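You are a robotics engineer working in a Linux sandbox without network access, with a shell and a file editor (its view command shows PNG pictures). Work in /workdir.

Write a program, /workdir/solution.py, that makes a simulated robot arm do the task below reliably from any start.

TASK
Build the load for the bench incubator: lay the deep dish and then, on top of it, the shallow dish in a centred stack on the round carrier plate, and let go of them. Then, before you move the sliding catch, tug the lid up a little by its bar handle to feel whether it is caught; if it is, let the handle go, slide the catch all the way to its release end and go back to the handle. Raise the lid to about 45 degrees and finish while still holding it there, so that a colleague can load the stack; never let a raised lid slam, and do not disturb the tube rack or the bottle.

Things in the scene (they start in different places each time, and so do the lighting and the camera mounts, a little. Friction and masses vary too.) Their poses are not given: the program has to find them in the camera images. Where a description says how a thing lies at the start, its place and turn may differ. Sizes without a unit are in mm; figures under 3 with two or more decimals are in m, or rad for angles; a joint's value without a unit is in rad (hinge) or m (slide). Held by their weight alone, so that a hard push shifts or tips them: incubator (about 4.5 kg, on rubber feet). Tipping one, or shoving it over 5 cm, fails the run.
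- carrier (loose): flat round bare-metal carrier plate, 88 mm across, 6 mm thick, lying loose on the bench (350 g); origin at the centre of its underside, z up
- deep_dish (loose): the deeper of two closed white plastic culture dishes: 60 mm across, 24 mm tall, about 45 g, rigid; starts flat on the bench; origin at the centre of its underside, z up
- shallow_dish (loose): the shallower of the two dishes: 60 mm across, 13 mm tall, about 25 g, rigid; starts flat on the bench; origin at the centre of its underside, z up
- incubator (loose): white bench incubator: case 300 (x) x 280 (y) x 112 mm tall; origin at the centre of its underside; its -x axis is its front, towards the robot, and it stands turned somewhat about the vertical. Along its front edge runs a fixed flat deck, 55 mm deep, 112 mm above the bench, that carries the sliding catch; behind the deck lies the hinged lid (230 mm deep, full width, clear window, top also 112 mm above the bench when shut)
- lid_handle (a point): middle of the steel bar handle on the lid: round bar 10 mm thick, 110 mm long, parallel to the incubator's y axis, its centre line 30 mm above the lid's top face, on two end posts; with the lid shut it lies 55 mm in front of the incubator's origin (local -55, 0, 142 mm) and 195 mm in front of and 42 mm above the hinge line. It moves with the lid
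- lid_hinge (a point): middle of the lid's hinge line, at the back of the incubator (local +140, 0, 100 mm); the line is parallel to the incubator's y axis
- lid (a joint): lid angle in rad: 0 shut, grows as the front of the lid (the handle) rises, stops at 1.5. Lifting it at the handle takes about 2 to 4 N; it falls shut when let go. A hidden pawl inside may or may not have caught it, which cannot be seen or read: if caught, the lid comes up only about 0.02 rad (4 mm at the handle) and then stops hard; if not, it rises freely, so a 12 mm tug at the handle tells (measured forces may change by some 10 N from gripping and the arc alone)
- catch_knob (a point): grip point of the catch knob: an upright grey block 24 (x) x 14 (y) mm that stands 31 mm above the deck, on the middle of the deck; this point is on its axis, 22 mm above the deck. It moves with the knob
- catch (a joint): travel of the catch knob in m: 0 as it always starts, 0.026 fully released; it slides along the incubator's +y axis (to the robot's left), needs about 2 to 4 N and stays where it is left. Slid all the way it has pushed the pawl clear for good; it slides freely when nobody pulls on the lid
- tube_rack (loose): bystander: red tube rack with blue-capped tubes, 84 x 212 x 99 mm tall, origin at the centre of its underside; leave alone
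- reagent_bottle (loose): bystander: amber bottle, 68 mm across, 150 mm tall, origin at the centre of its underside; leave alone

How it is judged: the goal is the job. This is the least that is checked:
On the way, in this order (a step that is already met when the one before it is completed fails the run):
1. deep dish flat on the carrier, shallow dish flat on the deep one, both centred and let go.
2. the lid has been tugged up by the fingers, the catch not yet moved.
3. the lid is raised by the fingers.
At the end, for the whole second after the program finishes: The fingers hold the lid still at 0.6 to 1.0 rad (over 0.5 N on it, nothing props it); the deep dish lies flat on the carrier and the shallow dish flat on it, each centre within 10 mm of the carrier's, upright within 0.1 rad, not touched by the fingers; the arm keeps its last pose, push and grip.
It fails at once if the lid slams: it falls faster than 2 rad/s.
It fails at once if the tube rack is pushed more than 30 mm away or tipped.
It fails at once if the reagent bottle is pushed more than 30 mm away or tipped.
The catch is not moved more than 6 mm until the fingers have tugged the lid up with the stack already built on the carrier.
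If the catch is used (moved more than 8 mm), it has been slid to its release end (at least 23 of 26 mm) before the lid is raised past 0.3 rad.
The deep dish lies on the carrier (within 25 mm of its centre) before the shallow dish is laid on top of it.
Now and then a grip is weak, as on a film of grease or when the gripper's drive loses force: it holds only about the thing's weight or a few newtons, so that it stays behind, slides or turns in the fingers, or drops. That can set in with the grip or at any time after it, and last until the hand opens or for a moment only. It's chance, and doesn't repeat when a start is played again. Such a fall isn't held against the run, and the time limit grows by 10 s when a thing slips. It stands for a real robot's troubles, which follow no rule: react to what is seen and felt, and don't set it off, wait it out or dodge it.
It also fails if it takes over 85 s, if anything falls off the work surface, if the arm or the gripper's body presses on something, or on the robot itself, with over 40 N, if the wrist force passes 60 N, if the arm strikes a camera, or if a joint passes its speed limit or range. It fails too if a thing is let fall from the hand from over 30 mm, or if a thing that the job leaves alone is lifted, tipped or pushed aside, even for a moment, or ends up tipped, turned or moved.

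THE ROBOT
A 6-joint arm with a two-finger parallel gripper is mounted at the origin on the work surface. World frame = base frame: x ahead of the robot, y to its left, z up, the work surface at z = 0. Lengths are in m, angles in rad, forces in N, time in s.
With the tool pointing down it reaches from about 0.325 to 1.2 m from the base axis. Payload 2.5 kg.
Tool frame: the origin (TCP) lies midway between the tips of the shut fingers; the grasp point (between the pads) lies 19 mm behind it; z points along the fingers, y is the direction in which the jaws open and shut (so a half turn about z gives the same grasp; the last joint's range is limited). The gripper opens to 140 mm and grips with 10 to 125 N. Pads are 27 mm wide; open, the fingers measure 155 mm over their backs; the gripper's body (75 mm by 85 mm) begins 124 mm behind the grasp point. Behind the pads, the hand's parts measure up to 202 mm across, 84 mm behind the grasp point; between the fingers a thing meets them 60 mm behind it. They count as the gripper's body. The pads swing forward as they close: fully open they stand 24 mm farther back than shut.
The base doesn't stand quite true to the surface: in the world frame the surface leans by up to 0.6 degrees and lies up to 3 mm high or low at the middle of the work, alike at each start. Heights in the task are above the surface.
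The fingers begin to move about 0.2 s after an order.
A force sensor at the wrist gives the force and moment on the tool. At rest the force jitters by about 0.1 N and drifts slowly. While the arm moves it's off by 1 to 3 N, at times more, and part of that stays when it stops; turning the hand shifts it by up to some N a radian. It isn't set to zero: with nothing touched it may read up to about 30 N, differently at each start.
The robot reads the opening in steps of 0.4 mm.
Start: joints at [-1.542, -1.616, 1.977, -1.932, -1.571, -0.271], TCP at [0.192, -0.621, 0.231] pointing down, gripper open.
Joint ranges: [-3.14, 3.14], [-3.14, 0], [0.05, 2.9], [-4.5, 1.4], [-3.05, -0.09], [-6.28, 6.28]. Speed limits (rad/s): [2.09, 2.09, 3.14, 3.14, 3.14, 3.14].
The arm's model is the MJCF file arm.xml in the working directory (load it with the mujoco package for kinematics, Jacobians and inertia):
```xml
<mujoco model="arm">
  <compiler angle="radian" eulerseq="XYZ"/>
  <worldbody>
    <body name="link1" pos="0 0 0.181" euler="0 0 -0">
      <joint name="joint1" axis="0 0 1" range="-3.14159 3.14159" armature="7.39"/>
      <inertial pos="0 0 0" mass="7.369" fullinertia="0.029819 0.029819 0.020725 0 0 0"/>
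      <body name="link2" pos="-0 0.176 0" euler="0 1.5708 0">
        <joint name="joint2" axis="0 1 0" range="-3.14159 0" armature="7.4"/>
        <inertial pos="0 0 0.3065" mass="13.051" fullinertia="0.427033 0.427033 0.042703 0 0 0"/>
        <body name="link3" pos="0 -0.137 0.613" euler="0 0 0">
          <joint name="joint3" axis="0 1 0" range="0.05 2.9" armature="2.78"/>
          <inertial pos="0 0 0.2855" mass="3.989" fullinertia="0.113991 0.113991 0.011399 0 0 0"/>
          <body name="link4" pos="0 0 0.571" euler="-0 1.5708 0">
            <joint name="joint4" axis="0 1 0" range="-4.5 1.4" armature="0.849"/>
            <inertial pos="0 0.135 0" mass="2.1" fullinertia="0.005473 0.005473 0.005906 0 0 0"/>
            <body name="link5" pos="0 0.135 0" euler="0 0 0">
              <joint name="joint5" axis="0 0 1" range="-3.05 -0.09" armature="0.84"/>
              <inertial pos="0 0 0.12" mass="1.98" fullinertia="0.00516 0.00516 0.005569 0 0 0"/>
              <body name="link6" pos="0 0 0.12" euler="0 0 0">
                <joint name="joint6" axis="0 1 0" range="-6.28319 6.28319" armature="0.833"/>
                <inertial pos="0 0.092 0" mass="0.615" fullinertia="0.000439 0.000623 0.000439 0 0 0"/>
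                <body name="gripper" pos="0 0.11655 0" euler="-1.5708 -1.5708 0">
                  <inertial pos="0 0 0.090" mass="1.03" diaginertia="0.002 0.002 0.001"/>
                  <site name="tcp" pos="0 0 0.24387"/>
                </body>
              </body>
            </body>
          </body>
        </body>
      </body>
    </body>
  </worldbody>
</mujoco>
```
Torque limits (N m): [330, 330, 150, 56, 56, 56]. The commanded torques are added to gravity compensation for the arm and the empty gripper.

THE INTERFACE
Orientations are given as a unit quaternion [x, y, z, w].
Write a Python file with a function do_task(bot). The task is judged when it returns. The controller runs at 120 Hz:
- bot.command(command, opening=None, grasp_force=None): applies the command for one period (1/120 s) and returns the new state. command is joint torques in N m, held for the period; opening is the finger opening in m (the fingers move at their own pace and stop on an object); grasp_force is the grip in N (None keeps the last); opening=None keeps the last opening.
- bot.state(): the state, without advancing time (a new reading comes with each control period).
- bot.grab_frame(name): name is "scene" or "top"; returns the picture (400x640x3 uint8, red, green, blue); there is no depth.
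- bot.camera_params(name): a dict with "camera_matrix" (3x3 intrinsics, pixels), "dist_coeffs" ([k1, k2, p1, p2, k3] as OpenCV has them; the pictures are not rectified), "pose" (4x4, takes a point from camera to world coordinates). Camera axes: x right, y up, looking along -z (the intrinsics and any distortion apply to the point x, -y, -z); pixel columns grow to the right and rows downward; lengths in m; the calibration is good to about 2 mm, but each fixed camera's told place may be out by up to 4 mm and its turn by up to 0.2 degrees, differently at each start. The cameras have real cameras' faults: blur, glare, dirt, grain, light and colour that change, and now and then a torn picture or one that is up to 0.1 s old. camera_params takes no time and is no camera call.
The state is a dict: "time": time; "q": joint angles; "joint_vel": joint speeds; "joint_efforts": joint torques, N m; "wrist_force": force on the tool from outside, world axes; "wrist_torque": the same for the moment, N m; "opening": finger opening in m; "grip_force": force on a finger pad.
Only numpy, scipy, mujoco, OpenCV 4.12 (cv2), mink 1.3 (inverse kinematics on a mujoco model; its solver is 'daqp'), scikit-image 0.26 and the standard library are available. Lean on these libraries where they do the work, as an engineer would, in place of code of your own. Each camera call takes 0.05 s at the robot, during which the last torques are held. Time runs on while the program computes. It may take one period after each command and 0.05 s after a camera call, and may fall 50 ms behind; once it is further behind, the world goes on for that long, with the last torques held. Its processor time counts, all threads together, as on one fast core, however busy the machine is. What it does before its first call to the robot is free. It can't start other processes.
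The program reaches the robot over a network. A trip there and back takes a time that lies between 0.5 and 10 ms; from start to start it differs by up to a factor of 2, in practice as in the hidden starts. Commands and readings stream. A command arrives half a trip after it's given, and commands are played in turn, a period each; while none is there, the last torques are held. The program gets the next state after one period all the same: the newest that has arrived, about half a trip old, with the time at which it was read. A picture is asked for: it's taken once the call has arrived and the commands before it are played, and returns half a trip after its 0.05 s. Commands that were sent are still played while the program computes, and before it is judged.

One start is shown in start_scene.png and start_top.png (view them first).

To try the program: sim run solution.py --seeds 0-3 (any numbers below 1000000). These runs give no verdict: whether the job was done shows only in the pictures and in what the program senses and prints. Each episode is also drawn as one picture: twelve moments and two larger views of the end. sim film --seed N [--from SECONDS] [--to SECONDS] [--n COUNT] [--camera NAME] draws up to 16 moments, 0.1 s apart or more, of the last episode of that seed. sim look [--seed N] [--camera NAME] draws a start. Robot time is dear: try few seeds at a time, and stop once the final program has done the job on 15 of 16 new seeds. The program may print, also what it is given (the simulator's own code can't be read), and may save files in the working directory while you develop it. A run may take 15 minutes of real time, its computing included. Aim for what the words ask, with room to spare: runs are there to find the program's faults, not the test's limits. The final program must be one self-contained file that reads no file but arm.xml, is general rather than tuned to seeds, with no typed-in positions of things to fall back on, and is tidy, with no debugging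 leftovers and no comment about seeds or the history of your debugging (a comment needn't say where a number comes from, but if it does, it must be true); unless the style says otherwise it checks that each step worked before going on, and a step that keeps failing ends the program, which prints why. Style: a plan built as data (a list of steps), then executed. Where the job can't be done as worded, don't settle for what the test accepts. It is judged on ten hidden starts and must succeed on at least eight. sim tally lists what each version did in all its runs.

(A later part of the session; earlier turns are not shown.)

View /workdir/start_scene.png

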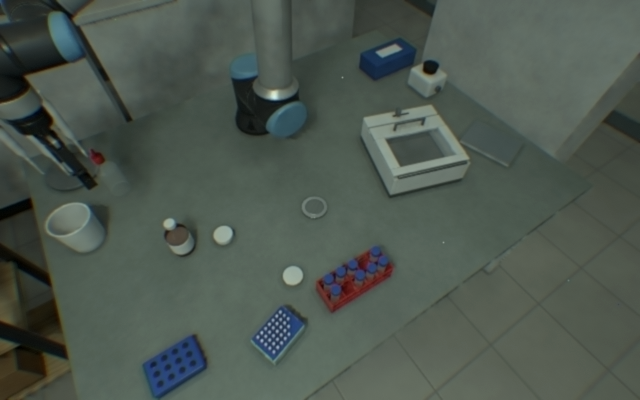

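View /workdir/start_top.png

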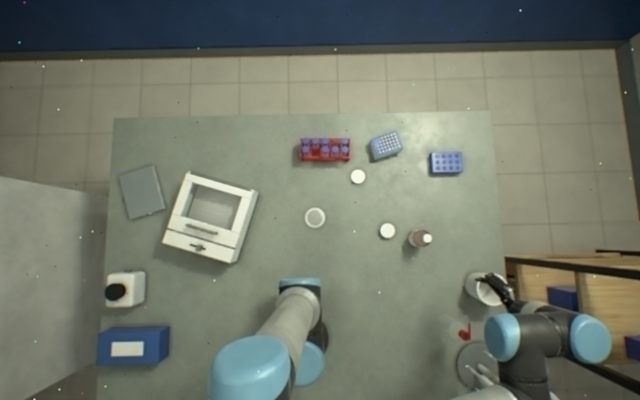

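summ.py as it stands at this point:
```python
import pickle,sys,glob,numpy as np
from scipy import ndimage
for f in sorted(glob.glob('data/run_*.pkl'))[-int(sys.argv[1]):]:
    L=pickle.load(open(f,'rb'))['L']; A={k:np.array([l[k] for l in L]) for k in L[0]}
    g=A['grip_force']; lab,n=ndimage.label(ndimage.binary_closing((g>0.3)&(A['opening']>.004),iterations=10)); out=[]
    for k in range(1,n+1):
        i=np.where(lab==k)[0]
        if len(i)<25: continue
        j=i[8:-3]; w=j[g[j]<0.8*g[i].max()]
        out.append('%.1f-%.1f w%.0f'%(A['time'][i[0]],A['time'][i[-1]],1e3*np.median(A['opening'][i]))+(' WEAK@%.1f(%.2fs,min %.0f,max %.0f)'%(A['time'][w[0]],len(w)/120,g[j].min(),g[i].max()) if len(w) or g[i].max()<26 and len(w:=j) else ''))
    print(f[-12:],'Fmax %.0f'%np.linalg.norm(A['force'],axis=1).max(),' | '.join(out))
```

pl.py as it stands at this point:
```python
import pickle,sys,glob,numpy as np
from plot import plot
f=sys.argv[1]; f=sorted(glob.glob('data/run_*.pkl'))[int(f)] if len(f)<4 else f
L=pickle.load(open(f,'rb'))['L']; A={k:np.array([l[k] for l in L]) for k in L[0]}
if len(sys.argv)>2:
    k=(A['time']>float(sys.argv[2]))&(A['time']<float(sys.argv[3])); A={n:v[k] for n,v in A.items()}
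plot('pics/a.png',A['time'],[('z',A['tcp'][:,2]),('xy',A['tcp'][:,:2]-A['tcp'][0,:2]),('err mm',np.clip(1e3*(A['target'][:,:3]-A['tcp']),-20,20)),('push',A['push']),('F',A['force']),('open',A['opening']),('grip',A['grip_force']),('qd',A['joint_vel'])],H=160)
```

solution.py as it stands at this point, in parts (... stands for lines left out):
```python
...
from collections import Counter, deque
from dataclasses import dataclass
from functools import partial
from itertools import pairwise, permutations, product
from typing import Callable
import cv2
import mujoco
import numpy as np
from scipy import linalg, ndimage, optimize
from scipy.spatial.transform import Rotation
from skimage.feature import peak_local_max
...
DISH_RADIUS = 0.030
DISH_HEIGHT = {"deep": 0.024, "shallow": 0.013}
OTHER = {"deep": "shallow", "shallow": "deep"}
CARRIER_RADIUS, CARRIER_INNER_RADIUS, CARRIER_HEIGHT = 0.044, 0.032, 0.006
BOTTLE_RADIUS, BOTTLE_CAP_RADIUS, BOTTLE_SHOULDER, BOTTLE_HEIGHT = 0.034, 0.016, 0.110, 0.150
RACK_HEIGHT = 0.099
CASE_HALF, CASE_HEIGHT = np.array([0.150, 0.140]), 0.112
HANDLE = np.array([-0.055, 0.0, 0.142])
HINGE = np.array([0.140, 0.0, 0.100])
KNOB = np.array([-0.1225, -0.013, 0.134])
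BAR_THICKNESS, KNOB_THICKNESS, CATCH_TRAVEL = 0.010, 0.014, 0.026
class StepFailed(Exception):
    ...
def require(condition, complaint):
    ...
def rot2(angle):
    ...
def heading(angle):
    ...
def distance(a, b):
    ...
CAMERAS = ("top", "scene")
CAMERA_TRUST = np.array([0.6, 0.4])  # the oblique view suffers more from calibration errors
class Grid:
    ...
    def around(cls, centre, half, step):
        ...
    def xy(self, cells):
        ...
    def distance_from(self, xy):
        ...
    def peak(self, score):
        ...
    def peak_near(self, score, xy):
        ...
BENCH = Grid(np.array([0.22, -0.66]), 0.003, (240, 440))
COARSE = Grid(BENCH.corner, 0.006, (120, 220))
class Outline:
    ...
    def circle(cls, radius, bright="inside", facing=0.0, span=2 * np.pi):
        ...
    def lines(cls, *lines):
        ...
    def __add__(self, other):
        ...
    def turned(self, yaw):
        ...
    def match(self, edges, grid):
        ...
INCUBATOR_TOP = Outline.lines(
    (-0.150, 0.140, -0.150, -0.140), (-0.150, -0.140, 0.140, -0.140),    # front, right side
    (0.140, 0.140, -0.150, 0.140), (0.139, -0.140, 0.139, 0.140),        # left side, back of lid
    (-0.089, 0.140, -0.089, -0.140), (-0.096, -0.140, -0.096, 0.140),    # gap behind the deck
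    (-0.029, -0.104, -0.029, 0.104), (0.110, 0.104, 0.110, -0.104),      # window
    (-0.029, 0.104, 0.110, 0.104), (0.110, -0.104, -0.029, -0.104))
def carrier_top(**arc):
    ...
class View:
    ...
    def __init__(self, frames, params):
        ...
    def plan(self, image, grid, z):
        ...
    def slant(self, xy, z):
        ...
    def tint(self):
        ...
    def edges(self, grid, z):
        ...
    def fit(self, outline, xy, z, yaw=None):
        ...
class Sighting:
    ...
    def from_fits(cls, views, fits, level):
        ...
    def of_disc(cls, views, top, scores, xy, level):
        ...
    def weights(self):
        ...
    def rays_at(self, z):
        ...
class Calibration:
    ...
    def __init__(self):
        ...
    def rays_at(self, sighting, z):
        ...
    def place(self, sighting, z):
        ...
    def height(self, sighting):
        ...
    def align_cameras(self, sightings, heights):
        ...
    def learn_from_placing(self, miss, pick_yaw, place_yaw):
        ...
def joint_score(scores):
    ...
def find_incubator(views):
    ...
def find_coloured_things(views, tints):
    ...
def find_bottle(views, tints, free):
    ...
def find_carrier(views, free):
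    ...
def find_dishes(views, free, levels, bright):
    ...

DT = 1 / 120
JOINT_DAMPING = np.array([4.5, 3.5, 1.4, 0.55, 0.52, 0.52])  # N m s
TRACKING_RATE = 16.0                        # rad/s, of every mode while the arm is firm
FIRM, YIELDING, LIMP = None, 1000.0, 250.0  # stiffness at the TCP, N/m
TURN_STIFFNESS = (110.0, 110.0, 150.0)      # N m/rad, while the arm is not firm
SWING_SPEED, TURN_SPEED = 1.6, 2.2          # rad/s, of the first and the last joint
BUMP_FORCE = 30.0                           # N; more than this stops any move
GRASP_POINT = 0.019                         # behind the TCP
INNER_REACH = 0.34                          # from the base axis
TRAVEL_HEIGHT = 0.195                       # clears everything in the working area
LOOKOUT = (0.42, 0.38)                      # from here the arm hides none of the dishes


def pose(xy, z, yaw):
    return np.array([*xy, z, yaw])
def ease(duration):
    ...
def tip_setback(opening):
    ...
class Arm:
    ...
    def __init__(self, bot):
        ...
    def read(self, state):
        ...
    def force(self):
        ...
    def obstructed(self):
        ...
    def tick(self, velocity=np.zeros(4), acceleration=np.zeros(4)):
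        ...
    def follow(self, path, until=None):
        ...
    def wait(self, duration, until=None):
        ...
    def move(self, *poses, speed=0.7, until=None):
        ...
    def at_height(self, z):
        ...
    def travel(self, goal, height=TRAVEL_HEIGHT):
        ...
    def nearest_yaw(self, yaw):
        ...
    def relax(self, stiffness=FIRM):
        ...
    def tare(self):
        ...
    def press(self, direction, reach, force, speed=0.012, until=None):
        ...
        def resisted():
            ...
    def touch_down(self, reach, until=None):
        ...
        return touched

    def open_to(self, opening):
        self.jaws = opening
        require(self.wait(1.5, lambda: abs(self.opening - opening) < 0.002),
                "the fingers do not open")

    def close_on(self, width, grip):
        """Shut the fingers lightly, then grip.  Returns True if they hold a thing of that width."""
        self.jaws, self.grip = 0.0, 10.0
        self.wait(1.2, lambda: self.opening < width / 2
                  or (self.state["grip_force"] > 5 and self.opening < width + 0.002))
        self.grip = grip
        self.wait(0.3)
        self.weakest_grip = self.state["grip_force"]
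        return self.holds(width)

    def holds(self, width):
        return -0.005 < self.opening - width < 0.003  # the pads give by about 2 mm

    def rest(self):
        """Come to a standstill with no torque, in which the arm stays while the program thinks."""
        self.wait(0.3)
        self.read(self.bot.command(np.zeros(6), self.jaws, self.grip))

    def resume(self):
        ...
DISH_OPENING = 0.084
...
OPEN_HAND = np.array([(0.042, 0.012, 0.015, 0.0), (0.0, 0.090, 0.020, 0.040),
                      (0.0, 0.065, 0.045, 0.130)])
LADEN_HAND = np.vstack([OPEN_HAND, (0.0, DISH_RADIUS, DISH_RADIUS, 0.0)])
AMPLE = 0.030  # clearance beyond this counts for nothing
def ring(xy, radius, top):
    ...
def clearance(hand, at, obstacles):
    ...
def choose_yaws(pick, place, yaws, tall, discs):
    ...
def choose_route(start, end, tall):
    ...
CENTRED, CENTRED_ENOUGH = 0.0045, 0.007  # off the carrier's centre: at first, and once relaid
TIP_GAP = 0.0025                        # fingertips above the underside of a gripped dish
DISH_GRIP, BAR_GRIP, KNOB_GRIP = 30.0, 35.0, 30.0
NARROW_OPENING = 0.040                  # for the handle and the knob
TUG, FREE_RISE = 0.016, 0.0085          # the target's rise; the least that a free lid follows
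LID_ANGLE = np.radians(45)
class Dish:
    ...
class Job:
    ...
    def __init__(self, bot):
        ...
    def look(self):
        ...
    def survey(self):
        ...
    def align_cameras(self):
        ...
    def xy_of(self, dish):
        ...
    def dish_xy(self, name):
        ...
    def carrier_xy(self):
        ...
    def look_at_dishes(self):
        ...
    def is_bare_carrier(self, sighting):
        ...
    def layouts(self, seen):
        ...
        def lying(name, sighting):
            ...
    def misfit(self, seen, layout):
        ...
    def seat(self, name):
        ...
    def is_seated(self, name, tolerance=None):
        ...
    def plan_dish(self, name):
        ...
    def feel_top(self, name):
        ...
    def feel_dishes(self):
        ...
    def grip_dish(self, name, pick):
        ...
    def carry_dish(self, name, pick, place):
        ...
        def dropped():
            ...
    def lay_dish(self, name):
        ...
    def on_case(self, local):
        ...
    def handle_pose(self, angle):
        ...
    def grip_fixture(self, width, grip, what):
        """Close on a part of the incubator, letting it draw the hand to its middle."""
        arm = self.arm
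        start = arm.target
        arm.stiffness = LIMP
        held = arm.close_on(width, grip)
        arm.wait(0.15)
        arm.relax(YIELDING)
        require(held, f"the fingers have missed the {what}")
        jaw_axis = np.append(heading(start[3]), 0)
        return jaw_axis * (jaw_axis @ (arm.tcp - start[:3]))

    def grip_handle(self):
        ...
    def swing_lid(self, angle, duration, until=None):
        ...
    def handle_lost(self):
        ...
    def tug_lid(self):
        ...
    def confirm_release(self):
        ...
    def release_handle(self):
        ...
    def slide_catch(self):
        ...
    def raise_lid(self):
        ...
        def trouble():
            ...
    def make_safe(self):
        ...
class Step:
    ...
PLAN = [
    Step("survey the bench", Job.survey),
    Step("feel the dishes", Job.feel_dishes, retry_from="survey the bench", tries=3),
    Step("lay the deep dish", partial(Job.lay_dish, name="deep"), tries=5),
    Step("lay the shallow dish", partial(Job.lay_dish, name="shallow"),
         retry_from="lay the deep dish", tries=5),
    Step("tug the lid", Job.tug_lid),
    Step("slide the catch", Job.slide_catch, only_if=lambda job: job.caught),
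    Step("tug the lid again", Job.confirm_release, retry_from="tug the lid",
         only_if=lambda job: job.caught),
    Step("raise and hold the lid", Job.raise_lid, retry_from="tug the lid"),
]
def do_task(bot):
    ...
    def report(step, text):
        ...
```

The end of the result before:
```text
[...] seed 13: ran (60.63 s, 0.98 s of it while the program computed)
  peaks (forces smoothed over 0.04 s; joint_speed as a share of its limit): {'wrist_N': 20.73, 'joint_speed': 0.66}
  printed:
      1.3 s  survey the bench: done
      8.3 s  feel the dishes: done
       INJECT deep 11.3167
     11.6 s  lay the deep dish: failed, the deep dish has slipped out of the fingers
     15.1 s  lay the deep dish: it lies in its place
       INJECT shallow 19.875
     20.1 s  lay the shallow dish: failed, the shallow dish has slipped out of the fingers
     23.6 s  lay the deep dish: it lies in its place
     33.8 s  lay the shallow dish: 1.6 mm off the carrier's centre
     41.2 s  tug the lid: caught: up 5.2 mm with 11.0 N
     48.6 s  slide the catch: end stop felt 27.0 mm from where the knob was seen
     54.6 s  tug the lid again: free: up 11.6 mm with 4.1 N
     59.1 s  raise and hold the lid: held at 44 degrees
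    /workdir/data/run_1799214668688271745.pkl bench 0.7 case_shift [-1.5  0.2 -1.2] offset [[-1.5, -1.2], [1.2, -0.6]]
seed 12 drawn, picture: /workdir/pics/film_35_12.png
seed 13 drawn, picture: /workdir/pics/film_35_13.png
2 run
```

```bash
cd /workdir; sim film --seed 13 --from 10.8 --to 34 --n 16; python - <<'E'
import cv2,numpy as np
r=[]
for s in (12,13):
    im=cv2.imread(f'pics/film_35_{s}.png'); r.append(cv2.resize(im[800:1020,180:1130],None,fx=1.8,fy=1.8,interpolation=cv2.INTER_CUBIC))
cv2.imwrite('pics/b.png',np.vstack(r))
E
python summ.py 2; ls -t pics | head -3
```

View /workdir/pics/b.png

```text
picture: /workdir/pics/part_1_13.png
88271745.pkl Fmax 33 10.2-11.6 w58 WEAK@11.5(0.05s,min 0,max 30) | 18.6-20.1 w58 | 28.9-30.9 w58 WEAK@30.1(0.12s,min 2,max 35) | 38.5-42.7 w8 | 46.0-48.5 w12 | 51.9-59.0 w8
58179945.pkl Fmax 25 9.7-11.1 w58 | 20.1-23.8 w59 WEAK@20.4(3.38s,min 7,max 30) | 30.3-32.5 w59 WEAK@30.6(1.88s,min 12,max 30) | 41.3-43.8 w58 | 50.5-54.6 w8 | 57.9-60.4 w12 | 63.9-71.0 w8
b.png
part_1_13.png
film_35_13.png
```

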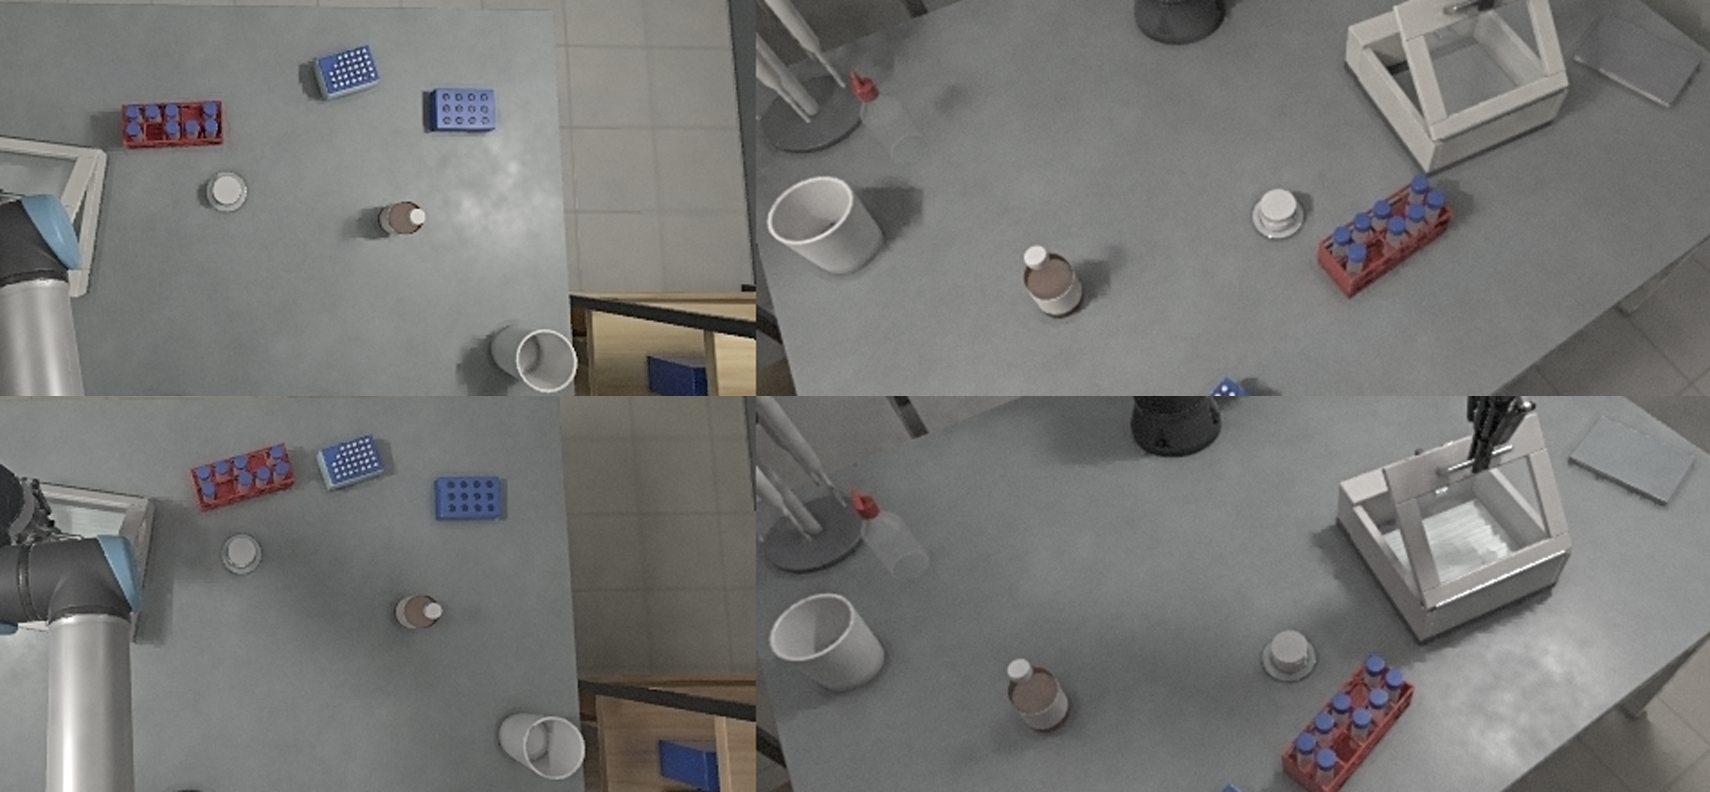

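```bash
cd /workdir; python - <<'E'
import pickle,glob,numpy as np
from scipy.signal import find_peaks
np.set_printoptions(suppress=True,precision=1)
for f in sorted(glob.glob('data/run_*.pkl'))[-9:]:
    L=pickle.load(open(f,'rb'))['L']; A={k:np.array([l[k] for l in L]) for k in L[0]}
    n=np.linalg.norm(A['force'],axis=1); print(f[-12:],[(round(float(A['time'][k]),1),A['force'][k].round().tolist(),round(1e3*A['opening'][k]),round(1e3*A['tcp'][k,2])) for k in find_peaks(n,height=17,distance=30)[0]])
E
python pl.py -2 37.5 40.5
```

View /workdir/pics/a.png

```text
31555456.pkl [(43.3, [23.0, -0.0, -5.0], 8, 122)]
99560641.pkl [(33.2, [17.0, 0.0, -3.0], 8, 121)]
36167230.pkl [(31.0, [-18.0, 4.0, 16.0], 8, 122)]
83153696.pkl [(4.5, [-3.0, 4.0, 17.0], 0, 14)]
63190828.pkl []
42877913.pkl [(40.2, [-6.0, 18.0, 11.0], 13, 119)]
27441213.pkl [(27.9, [-3.0, 4.0, 23.0], 59, 4)]
88271745.pkl [(38.5, [-26.0, 2.0, 21.0], 8, 122)]
58179945.pkl [(50.5, [-19.0, 1.0, 16.0], 8, 122)]
```

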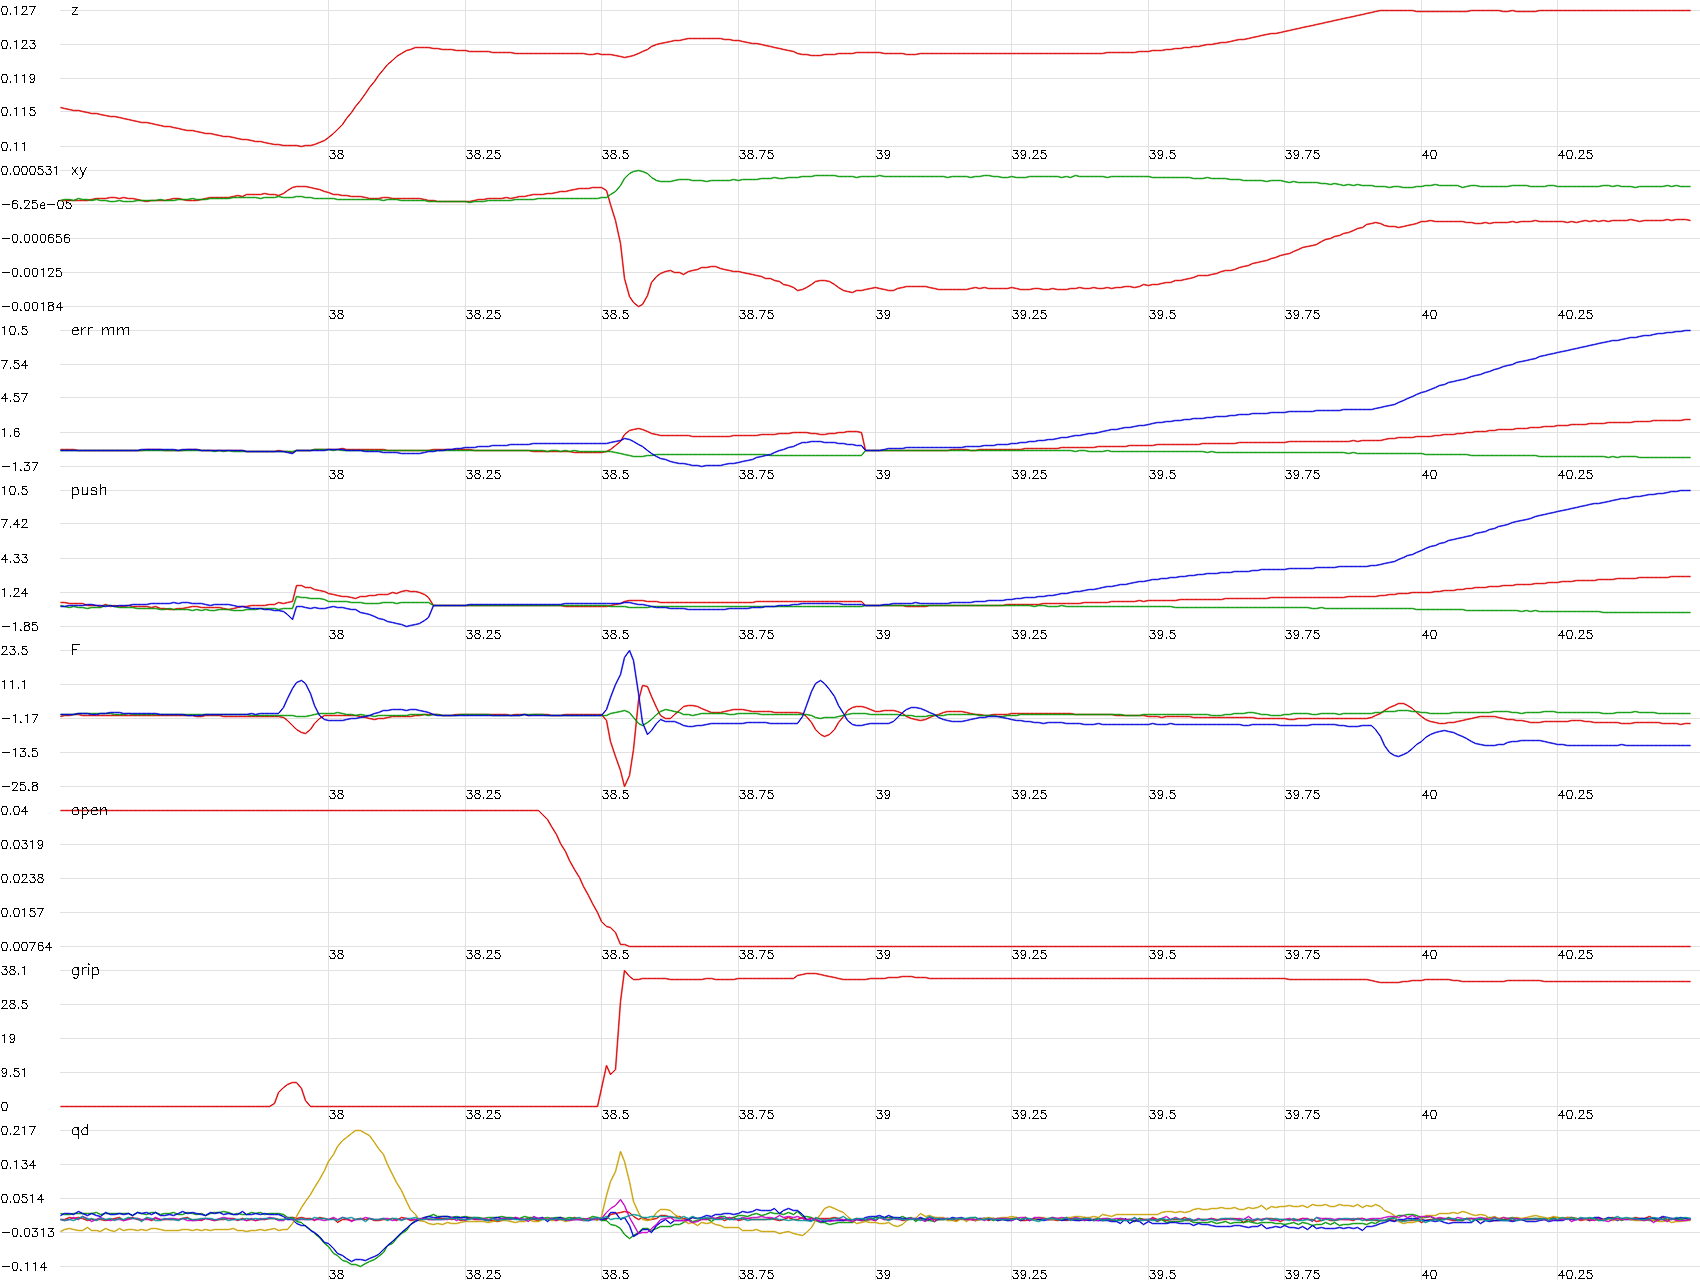

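```bash
cd /workdir; python - <<'E'
s=open('solution.py').read()
def rep(a,b,n=1):
    global s
    assert s.count(a)==n,(a,s.count(a))
    s=s.replace(a,b)
def between(a,b,new):
    global s
    i=s.index(a); j=s.index(b,i); s=s[:i]+new+s[j:]
between("    def close_on","    def holds",'''    def close_on(self, width, grip):
        """Shut the fingers gently, then grip.  Returns True if they hold a thing of that width."""
        self.grip = LIGHT_GRIP
        for self.jaws in np.arange(self.opening, width - 0.004, -0.06 * DT):
            self.tick()
        self.jaws = 0.0
        self.wait(0.35)
        for self.grip in np.linspace(LIGHT_GRIP, grip, 24):
            self.tick()
        self.wait(0.05)
        self.weakest_grip = self.state["grip_force"]
        return self.holds(width)

''')
rep("BUMP_FORCE = 30.0                           # N; more than this stops any move\n","BUMP_FORCE = 30.0                           # N; more than this stops any move\nLIGHT_GRIP = 10.0                           # N, while the fingers close\n")
rep('''        arm.wait(0.15)
        arm.relax(YIELDING)''','''        arm.relax(YIELDING)''')
open('solution.py','w').write(s)
E
(cat solution.py logwrap.py inject.py; cat <<'E'
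INJECT={'handle':lambda j,a:j.lid_angle==0.0 and a.stiffness==YIELDING and a.holds(.01)}
_tug=Job.tug_lid; _n=[0]
def _tug2(j):
    r=_tug(j); _n[0]+=1
    if _n[0]==1 and j.caught: j.caught=False; print('   INJECT misjudged tug')
    return r
PLAN[4].action=_tug2
E
) > dev.py; sim run dev.py --seeds 7
(cat solution.py logwrap.py; cat <<'E'
_r=Job.raise_lid; _n=[0]
def _r2(j):
    r=_r(j); _n[0]+=1
    require(_n[0]>1,'INJECT abort at the top')
    return r
PLAN[7].action=_r2
E
) > dev.py; sim run dev.py --seeds 23; python summ.py 2; python pl.py -2 28 80
```

View /workdir/pics/a.png

```text
seed 7: ran (81.83 s, 1.12 s of it while the program computed)
  peaks (forces smoothed over 0.04 s; joint_speed as a share of its limit): {'wrist_N': 21.57, 'joint_speed': 0.78}
  printed:
      1.3 s  survey the bench: done
      7.8 s  feel the dishes: done
     10.7 s  lay the deep dish: failed, the deep dish has slipped out of the fingers
     29.7 s  lay the deep dish: 1.1 mm off the carrier's centre
     41.2 s  lay the shallow dish: 2.0 mm off the carrier's centre
       INJECT handle 46.075
     46.3 s  tug the lid: failed, the handle has slipped out of the fingers
       INJECT misjudged tug
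     53.5 s  tug the lid: caught: up 5.5 mm with 10.1 N
     54.1 s  raise and hold the lid: failed, the lid resists
     61.5 s  tug the lid: caught: up 5.5 mm with 10.1 N
     69.3 s  slide the catch: end stop felt 27.7 mm from where the knob was seen
     75.7 s  tug the lid again: free: up 12.1 mm with 3.5 N
     80.2 s  raise and hold the lid: held at 44 degrees
    /workdir/data/run_1799214857007686362.pkl bench 1.3 case_shift [ 0.5  0.1 -1.7] offset [[-0.0, 1.1], [1.2, -1.0]]
seed 7 drawn, picture: /workdir/pics/film_36_7.png
1 run
seed 23: ran (55.27 s, 0.81 s of it while the program computed)
  peaks (forces smoothed over 0.04 s; joint_speed as a share of its limit): {'wrist_N': 12.94, 'joint_speed': 0.71}
  printed:
      1.3 s  survey the bench: done
      8.5 s  feel the dishes: done
     18.1 s  lay the deep dish: 1.4 mm off the carrier's centre
     28.8 s  lay the shallow dish: 1.0 mm off the carrier's centre
     35.7 s  tug the lid: free: up 12.8 mm with 3.2 N
     40.2 s  raise and hold the lid: failed, INJECT abort at the top
     49.3 s  tug the lid: free: up 12.8 mm with 2.8 N
     53.8 s  raise and hold the lid: held at 44 degrees
    /workdir/data/run_1799214921945526903.pkl bench 0.9 case_shift [-1.   0.3 -1.2] offset [[-0.5, 3.9], [0.4, -0.9]]
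seed 23 drawn, picture: /workdir/pics/film_37_23.png
1 run
07686362.pkl Fmax 22 10.0-10.7 w60 WEAK@10.2(0.41s,min 0,max 10) | 21.6-26.6 w58 WEAK@21.7(0.29s,min 10,max 31) | 33.8-38.2 w58 WEAK@33.8(0.29s,min 10,max 31) | 45.6-48.0 w8 WEAK@45.7(0.49s,min 0,max 37) | 50.8-56.1 w8 WEAK@50.9(0.30s,min 10,max 37) | 58.8-63.0 w8 WEAK@58.9(0.30s,min 10,max 36) | 66.6-69.2 w13 WEAK@66.7(0.33s,min 10,max 30) | 73.0-80.1 w8 WEAK@73.1(0.28s,min 10,max 34)
45526903.pkl Fmax 18 10.7-14.9 w58 WEAK@10.8(0.33s,min 10,max 31) | 22.0-25.7 w58 WEAK@22.1(0.29s,min 10,max 31) | 33.0-43.9 w8 WEAK@33.1(0.33s,min 10,max 36) | 46.6-53.7 w8 WEAK@46.7(0.28s,min 10,max 34)
```

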